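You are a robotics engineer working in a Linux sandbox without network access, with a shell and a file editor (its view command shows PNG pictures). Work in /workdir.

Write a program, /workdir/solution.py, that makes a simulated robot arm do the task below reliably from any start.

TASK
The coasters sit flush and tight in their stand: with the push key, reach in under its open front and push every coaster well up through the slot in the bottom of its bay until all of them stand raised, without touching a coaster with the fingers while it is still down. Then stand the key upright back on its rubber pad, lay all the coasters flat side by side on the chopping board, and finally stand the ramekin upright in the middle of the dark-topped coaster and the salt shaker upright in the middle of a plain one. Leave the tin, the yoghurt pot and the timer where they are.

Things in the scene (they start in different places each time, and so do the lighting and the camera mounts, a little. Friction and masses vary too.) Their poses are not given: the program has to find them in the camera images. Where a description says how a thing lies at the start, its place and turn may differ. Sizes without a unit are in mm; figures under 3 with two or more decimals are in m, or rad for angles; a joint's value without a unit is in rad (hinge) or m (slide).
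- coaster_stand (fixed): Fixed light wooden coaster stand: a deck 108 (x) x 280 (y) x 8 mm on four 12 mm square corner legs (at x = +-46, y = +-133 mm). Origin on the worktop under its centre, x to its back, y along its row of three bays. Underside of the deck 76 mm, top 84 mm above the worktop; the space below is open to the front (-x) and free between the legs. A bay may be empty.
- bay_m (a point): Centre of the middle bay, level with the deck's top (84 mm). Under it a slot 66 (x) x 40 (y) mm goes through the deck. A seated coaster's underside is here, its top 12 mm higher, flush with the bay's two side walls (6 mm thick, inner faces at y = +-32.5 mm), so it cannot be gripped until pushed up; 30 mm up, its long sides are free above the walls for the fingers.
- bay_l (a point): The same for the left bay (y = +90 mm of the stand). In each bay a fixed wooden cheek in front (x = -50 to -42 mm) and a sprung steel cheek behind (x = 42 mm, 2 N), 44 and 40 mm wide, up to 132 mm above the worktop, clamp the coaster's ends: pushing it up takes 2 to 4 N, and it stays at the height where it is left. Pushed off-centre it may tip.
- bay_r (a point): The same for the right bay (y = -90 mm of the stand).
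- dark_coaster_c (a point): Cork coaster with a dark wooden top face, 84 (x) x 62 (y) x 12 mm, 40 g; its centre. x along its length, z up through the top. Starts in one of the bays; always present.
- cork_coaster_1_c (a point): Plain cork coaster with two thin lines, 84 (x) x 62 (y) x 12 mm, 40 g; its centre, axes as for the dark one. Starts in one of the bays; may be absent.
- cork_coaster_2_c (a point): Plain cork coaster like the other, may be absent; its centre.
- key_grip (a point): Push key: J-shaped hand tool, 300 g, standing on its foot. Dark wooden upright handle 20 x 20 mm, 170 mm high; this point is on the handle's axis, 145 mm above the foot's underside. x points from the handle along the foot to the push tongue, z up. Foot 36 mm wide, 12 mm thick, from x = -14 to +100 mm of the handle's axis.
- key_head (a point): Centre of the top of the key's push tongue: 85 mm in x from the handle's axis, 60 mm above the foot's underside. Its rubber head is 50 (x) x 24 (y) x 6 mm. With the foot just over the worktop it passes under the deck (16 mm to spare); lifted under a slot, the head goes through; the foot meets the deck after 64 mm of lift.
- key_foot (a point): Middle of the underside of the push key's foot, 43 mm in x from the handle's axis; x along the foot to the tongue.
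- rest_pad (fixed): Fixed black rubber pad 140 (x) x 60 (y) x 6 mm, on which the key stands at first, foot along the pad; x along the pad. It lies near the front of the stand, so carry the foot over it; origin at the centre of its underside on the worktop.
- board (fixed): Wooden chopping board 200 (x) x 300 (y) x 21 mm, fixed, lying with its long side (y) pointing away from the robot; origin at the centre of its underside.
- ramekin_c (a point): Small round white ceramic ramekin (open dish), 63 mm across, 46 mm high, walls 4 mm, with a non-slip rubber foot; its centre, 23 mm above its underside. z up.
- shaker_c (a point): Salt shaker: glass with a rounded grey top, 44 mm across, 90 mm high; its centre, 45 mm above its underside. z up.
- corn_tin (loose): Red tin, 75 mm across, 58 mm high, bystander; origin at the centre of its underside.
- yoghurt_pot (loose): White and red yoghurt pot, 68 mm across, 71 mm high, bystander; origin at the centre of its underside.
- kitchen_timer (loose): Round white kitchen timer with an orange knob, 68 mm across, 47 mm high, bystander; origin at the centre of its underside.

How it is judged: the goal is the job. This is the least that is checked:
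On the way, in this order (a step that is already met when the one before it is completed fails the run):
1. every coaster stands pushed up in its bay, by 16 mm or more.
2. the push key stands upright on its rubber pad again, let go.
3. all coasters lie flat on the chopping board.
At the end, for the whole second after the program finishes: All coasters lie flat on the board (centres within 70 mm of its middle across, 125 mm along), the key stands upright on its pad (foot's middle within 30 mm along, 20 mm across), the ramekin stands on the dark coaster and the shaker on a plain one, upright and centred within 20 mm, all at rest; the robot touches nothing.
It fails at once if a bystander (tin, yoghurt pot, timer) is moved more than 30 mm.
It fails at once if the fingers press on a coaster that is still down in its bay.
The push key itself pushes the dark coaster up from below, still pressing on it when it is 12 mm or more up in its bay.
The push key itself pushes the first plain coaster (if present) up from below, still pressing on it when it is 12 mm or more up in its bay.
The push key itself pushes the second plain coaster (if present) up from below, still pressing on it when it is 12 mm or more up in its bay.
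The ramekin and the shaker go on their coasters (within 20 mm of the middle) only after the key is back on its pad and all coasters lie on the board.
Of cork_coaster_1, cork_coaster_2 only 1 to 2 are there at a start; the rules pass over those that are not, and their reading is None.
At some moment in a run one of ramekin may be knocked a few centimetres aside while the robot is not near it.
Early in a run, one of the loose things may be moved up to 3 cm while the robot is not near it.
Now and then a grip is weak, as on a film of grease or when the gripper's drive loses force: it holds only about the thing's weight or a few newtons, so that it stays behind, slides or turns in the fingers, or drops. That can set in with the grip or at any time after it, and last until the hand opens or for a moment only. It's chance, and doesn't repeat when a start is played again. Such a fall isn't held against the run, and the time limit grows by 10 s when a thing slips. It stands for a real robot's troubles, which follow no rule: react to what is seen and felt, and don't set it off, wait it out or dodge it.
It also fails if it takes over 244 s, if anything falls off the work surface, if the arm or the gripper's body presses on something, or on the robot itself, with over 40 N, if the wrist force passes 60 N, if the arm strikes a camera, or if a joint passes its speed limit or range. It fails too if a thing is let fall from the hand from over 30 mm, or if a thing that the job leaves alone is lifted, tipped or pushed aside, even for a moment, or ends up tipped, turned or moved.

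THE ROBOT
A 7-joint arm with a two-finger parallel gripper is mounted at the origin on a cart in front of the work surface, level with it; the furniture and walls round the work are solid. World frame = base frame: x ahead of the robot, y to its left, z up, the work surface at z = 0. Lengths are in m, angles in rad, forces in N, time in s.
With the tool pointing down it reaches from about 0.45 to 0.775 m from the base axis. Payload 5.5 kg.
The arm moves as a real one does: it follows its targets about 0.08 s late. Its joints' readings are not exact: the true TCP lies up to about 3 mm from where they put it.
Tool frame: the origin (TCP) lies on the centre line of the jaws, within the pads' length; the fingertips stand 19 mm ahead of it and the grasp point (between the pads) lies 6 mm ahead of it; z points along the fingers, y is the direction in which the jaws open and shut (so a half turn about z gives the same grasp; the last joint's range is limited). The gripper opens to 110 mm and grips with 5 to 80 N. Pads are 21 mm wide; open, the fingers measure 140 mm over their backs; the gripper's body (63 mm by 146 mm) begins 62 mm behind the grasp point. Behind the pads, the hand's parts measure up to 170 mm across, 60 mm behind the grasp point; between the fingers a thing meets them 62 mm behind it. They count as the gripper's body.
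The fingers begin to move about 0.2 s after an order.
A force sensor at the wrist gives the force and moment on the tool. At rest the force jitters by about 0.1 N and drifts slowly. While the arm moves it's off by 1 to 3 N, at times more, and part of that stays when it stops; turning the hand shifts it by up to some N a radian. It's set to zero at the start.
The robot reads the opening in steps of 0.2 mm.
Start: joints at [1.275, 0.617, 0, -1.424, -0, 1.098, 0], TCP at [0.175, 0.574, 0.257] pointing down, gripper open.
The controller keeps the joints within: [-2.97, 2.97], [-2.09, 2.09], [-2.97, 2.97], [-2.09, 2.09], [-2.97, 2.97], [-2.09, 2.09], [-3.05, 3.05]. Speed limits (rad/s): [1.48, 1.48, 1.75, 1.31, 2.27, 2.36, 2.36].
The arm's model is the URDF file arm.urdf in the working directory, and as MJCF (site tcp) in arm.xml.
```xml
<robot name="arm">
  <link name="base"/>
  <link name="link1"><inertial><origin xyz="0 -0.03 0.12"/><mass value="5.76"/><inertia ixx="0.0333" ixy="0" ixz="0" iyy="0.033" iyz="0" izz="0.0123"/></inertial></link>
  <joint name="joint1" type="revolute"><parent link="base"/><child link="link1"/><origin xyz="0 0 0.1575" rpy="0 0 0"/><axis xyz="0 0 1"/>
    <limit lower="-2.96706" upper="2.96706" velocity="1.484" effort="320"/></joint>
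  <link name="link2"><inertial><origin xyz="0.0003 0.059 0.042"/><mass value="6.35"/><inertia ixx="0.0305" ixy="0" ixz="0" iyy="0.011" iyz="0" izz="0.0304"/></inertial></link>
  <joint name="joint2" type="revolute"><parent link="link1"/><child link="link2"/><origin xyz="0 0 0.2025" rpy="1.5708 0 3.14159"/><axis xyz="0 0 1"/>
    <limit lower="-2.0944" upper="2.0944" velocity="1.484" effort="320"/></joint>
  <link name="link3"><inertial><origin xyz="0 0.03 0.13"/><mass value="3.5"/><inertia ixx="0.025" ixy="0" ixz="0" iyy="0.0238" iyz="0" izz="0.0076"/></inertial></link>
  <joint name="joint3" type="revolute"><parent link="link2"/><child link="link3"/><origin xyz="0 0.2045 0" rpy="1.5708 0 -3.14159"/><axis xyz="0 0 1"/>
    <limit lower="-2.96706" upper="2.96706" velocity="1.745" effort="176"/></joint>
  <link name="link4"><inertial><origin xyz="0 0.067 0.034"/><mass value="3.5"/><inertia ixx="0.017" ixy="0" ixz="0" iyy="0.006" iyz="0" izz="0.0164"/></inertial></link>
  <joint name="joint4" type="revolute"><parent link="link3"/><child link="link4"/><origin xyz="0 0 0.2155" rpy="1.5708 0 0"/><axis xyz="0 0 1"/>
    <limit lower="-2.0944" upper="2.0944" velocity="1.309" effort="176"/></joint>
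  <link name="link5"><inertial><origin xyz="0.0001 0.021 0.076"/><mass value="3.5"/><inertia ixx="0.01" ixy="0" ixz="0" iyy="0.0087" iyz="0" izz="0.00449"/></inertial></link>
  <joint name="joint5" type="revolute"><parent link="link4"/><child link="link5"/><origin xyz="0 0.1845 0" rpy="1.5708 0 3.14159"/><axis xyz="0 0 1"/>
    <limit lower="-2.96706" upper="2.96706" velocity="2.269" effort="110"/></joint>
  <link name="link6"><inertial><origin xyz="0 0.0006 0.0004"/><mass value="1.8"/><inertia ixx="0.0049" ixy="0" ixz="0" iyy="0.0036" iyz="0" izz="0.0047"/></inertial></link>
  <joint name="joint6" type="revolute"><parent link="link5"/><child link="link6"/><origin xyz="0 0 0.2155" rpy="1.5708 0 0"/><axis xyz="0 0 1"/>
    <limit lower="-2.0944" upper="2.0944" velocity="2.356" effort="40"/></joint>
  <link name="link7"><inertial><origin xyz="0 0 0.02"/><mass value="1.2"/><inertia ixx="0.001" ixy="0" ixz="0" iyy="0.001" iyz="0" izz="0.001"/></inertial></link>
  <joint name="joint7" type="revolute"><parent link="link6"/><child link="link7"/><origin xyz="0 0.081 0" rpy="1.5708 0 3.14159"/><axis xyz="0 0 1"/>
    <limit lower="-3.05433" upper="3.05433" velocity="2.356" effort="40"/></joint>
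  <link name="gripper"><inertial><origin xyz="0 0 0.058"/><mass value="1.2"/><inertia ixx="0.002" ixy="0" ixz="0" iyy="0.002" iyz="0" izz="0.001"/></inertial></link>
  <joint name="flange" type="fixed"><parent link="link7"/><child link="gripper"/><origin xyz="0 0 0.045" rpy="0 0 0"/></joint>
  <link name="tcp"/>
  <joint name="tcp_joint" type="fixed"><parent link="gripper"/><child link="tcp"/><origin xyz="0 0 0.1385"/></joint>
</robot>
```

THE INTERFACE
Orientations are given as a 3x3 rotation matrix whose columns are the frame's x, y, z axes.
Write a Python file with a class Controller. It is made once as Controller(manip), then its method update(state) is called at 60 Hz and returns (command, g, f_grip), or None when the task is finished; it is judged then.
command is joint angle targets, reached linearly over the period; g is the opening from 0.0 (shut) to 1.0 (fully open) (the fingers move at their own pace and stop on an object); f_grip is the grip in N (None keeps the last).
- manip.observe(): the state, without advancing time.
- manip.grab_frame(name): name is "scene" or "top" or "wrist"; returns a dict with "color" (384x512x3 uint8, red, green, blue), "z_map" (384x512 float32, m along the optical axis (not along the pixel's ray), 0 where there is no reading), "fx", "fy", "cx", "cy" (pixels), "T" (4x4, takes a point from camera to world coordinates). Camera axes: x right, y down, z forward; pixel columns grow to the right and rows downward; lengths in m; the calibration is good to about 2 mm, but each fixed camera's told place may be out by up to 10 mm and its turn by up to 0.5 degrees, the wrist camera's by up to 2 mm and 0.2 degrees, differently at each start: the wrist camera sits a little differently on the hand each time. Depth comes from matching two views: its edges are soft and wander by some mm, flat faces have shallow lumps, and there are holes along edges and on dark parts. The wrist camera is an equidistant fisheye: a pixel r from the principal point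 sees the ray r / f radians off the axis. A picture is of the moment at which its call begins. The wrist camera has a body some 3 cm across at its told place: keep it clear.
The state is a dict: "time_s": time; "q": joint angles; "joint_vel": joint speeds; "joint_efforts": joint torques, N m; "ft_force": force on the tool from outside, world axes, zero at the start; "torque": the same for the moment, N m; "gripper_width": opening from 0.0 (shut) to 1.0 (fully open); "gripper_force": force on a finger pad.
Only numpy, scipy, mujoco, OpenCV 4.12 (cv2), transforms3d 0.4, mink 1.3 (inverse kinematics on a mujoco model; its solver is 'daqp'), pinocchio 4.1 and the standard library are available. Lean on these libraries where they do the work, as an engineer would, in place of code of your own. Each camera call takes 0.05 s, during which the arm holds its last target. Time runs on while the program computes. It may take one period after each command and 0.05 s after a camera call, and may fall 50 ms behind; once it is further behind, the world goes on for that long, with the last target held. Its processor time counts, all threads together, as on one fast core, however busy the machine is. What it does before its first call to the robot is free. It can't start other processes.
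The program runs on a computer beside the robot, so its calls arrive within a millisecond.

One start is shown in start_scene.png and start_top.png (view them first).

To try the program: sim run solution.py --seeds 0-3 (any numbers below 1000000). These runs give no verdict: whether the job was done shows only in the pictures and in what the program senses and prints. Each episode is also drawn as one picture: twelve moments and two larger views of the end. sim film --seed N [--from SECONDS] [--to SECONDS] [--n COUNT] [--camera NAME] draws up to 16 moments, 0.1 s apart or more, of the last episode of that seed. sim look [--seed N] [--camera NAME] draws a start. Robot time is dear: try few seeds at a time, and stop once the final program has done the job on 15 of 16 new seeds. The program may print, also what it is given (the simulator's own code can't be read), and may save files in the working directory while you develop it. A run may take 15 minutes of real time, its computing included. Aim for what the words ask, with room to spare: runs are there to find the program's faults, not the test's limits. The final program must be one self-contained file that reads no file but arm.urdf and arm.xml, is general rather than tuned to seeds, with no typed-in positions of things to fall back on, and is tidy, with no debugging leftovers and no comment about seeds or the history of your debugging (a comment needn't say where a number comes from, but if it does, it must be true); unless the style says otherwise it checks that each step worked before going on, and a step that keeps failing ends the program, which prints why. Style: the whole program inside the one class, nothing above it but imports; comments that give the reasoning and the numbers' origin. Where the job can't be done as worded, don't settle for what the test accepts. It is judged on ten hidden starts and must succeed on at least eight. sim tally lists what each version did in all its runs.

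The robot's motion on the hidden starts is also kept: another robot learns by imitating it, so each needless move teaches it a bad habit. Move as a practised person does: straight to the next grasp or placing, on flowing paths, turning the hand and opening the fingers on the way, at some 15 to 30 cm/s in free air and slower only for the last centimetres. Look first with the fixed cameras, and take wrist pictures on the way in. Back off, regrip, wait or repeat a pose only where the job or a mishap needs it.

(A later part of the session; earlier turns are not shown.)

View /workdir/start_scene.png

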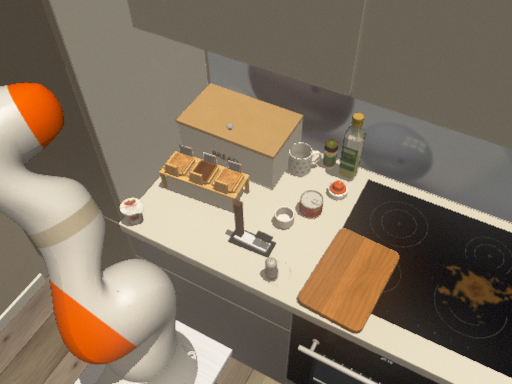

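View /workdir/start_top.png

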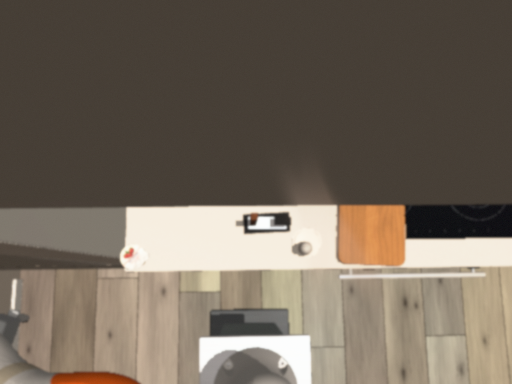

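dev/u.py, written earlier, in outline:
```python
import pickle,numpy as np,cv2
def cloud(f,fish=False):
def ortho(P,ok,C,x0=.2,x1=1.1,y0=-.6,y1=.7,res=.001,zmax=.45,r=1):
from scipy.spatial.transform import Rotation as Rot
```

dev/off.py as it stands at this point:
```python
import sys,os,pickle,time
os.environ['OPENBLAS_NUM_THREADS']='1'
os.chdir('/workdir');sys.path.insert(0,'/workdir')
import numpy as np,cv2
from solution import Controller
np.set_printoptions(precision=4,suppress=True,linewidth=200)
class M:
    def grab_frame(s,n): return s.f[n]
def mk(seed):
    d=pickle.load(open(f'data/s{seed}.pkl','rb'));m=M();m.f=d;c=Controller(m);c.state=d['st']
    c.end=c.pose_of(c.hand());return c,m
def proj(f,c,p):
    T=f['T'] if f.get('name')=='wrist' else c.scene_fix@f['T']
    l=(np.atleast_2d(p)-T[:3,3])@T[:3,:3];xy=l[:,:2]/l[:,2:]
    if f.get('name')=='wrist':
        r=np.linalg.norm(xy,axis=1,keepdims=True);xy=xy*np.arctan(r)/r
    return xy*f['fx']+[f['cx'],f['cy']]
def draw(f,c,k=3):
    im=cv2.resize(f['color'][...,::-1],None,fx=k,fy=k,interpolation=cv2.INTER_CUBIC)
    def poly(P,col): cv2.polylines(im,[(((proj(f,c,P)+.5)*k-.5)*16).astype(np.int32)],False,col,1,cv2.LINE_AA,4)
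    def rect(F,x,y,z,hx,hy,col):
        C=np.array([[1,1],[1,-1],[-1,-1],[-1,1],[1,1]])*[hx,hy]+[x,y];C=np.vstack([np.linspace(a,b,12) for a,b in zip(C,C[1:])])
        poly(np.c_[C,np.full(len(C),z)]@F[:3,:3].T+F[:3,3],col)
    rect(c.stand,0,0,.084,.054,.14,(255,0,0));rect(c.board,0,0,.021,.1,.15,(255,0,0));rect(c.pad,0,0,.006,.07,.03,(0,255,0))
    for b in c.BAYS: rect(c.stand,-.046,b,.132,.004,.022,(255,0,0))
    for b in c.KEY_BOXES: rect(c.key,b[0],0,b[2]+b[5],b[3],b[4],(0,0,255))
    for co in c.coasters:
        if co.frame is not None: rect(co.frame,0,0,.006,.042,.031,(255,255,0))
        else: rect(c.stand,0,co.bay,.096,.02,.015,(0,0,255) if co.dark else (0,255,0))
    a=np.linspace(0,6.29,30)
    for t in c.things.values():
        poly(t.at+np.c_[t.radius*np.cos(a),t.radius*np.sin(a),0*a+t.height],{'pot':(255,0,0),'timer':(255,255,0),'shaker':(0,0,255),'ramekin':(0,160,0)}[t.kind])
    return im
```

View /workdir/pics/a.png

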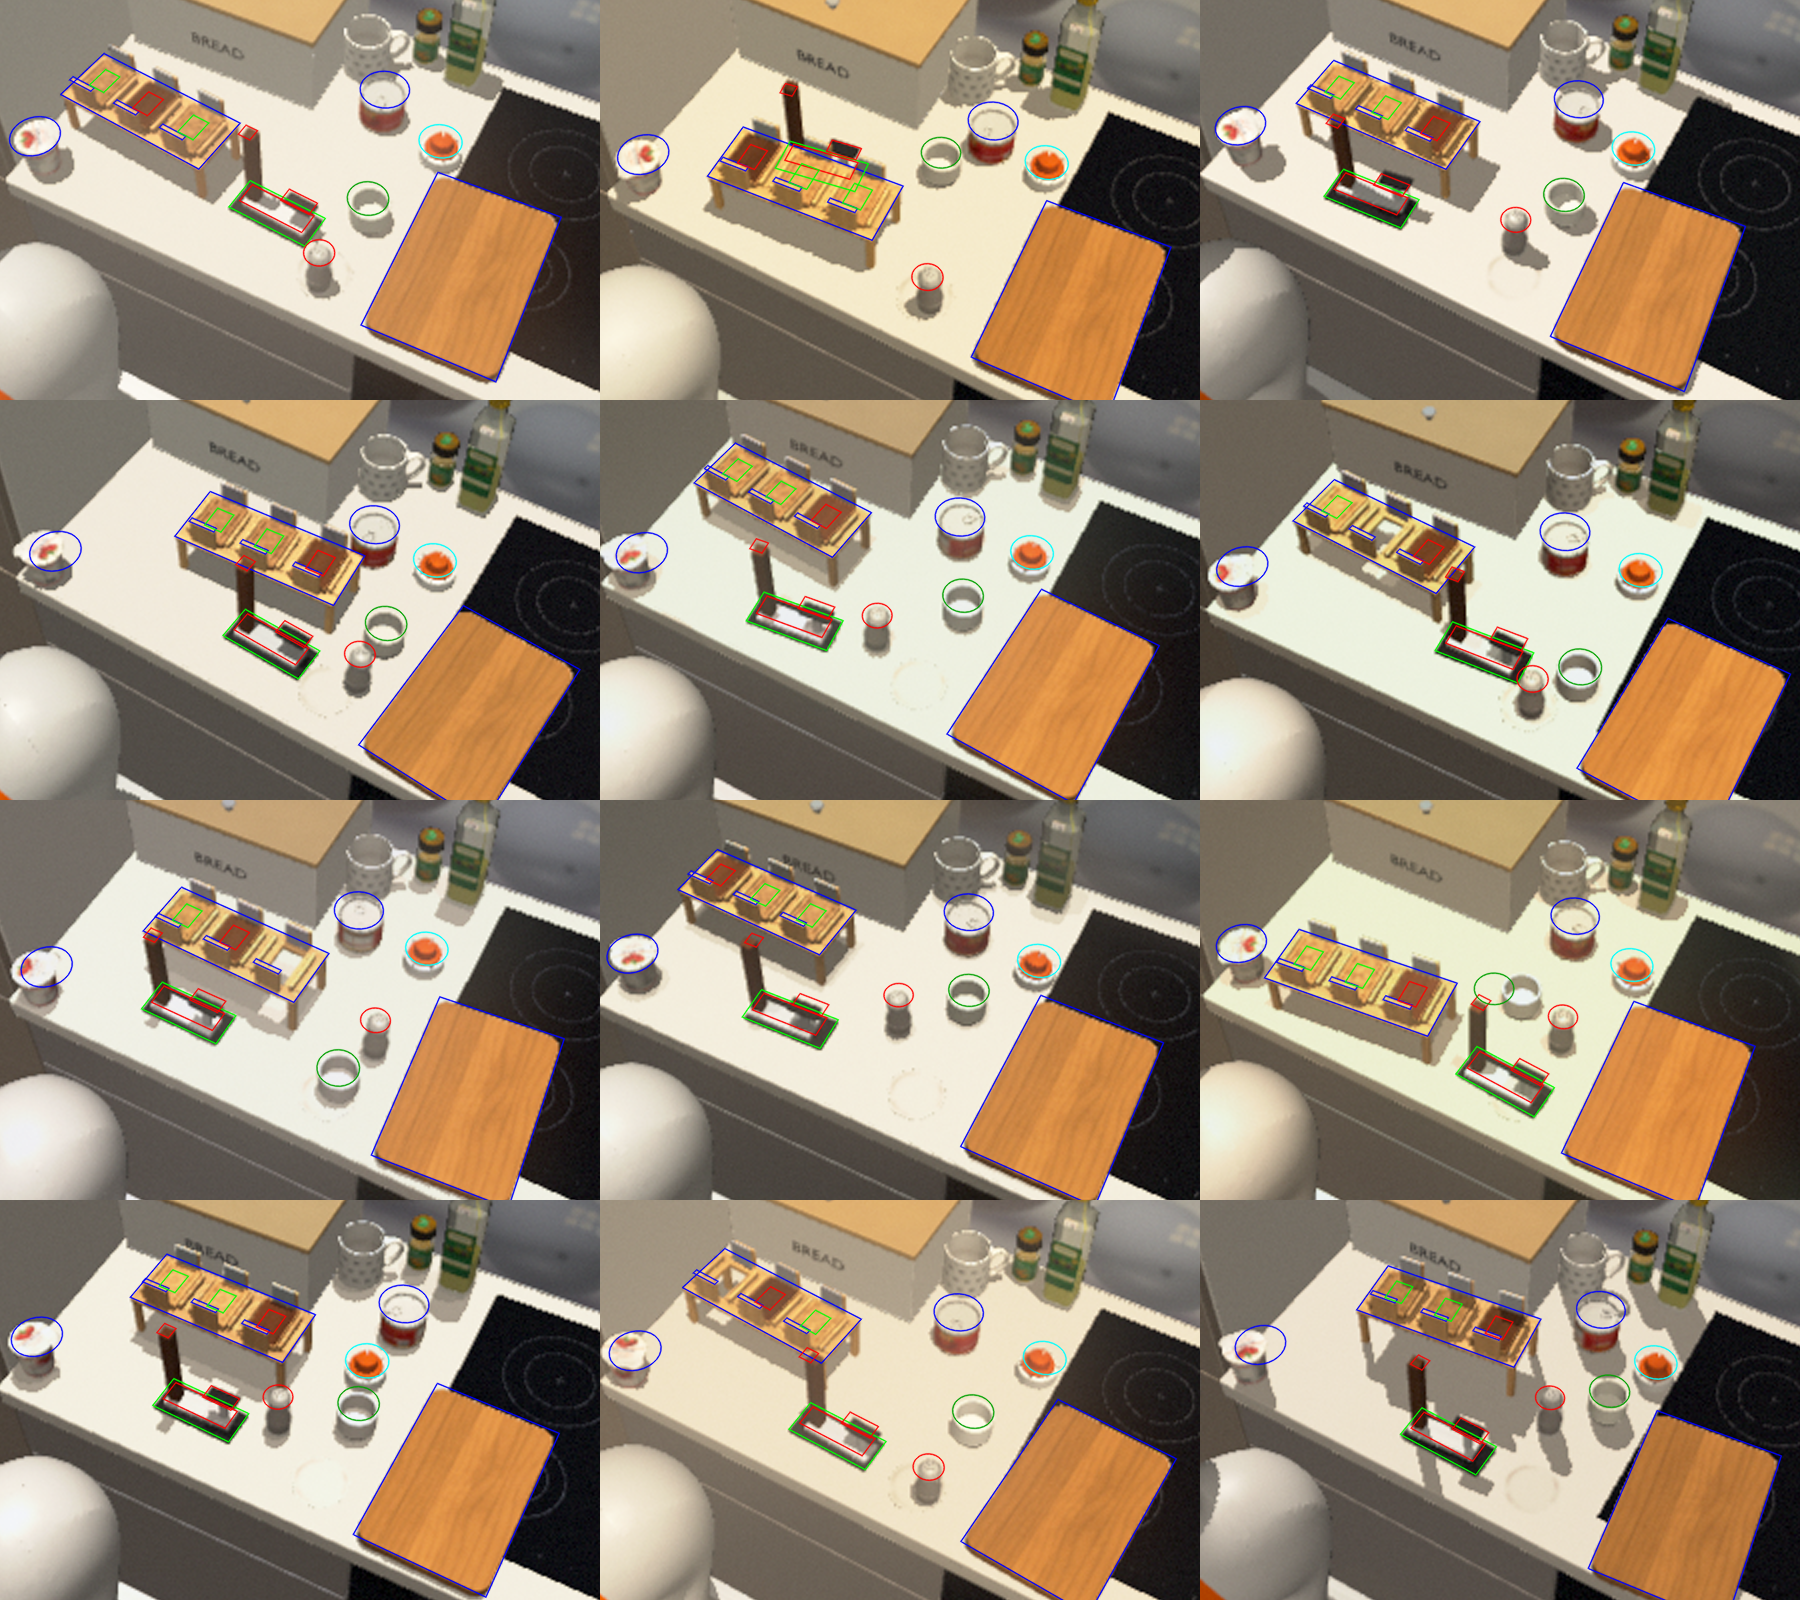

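```bash
cd /workdir/dev; python3 - <<'E'
from off import *
from u import ortho
ims=[]
for s in (3,8,11,12,22,2):
    c,m=mk(s);c.survey();v=c.look('scene');L=c.loose_points(v)
    col=cv2.applyColorMap(np.clip(L.height/.1*255,0,255).astype(np.uint8)[:,None],cv2.COLORMAP_TURBO)[:,0];col[L.warmth>.14]=255
    k=L.height>.012
    im=ortho(L.points[k],np.ones(k.sum(),bool),col[k],.28,.8,-.3,.42,.001,.25,1)
    for t in c.things.values(): cv2.circle(im,(int((.42-t.at[1])*1000),int((.8-t.at[0])*1000)),int(t.radius*1000),(0,255,0))
    ims.append(im)
cv2.imwrite('pics/a.png',np.vstack([np.hstack(ims[:3]),np.hstack(ims[3:])]))
E
```

View /workdir/pics/a.png

```text
Traceback (most recent call last):
  File "<stdin>", line 2, in <module>
ModuleNotFoundError: No module named 'u'
```

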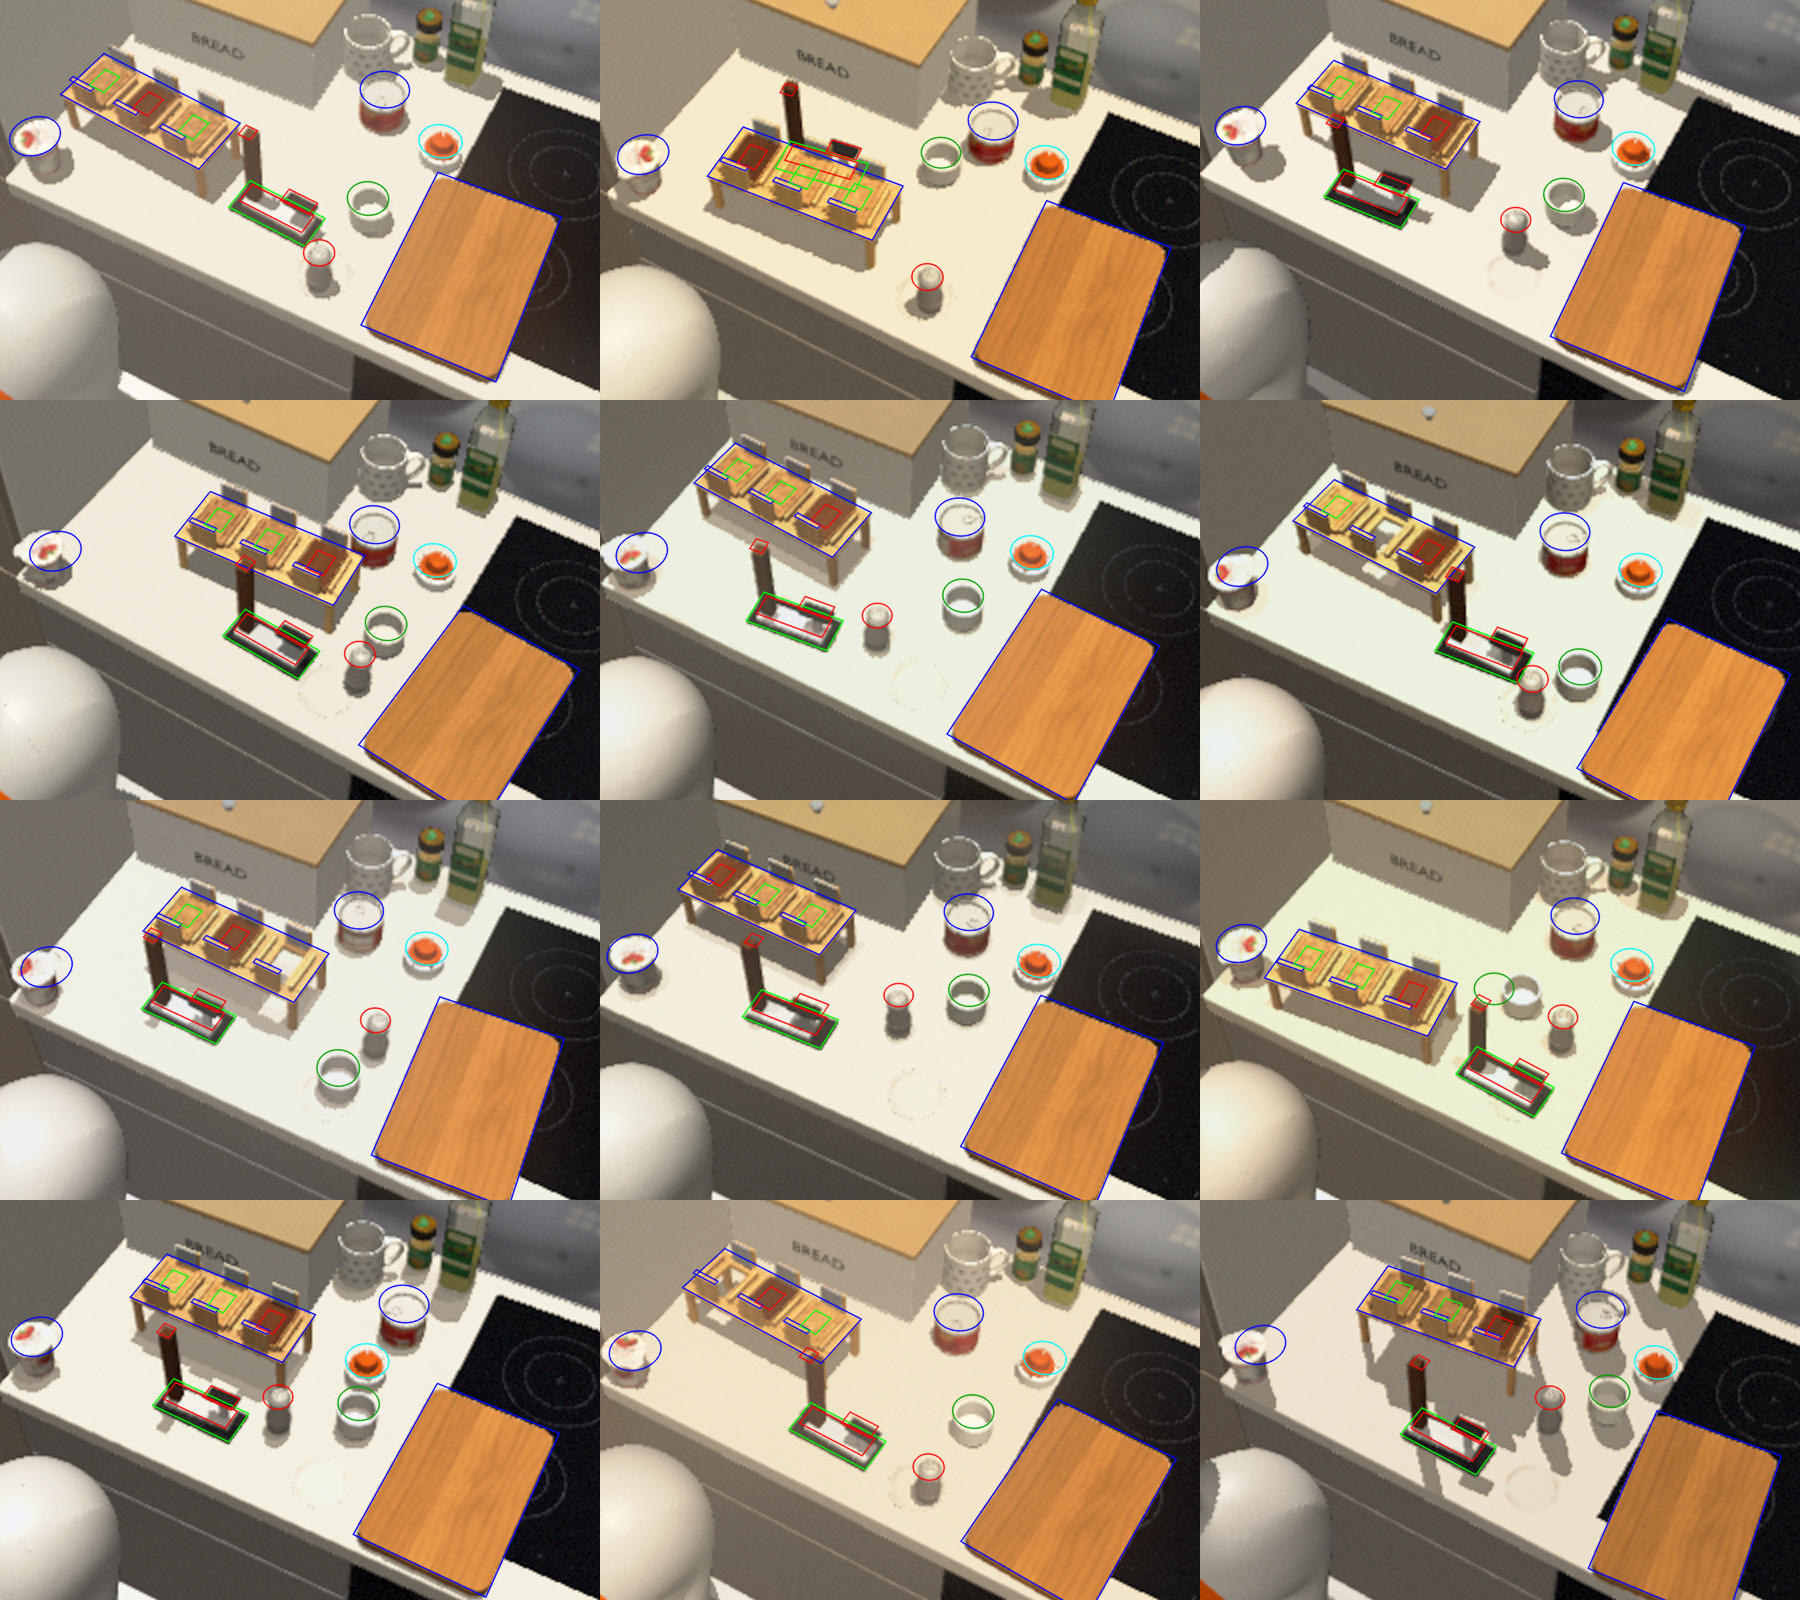

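```bash
cd /workdir/dev; sed -i "s#sys.path.insert(0,'/workdir')#sys.path[:0]=['/workdir','/workdir/dev']#" off.py; cat > t1.py <<'E'
from off import *
from u import ortho
ims=[]
for s in (3,8,11,12,22,2):
    c,m=mk(s);c.survey();v=c.look('scene');L=c.loose_points(v)
    col=cv2.applyColorMap(np.clip(L.height/.1*255,0,255).astype(np.uint8)[:,None],cv2.COLORMAP_TURBO)[:,0];col[L.warmth>.14]=255
    k=L.height>.012
    im=ortho(L.points[k],np.ones(k.sum(),bool),col[k],.28,.8,-.3,.42,.001,.25,1)
    for t in c.things.values(): cv2.circle(im,(int((.42-t.at[1])*1000),int((.8-t.at[0])*1000)),int(t.radius*1000),(0,255,0))
    ims.append(im)
cv2.imwrite('pics/a.png',np.vstack([np.hstack(ims[:3]),np.hstack(ims[3:])]))
E
python3 t1.py
```

View /workdir/pics/a.png

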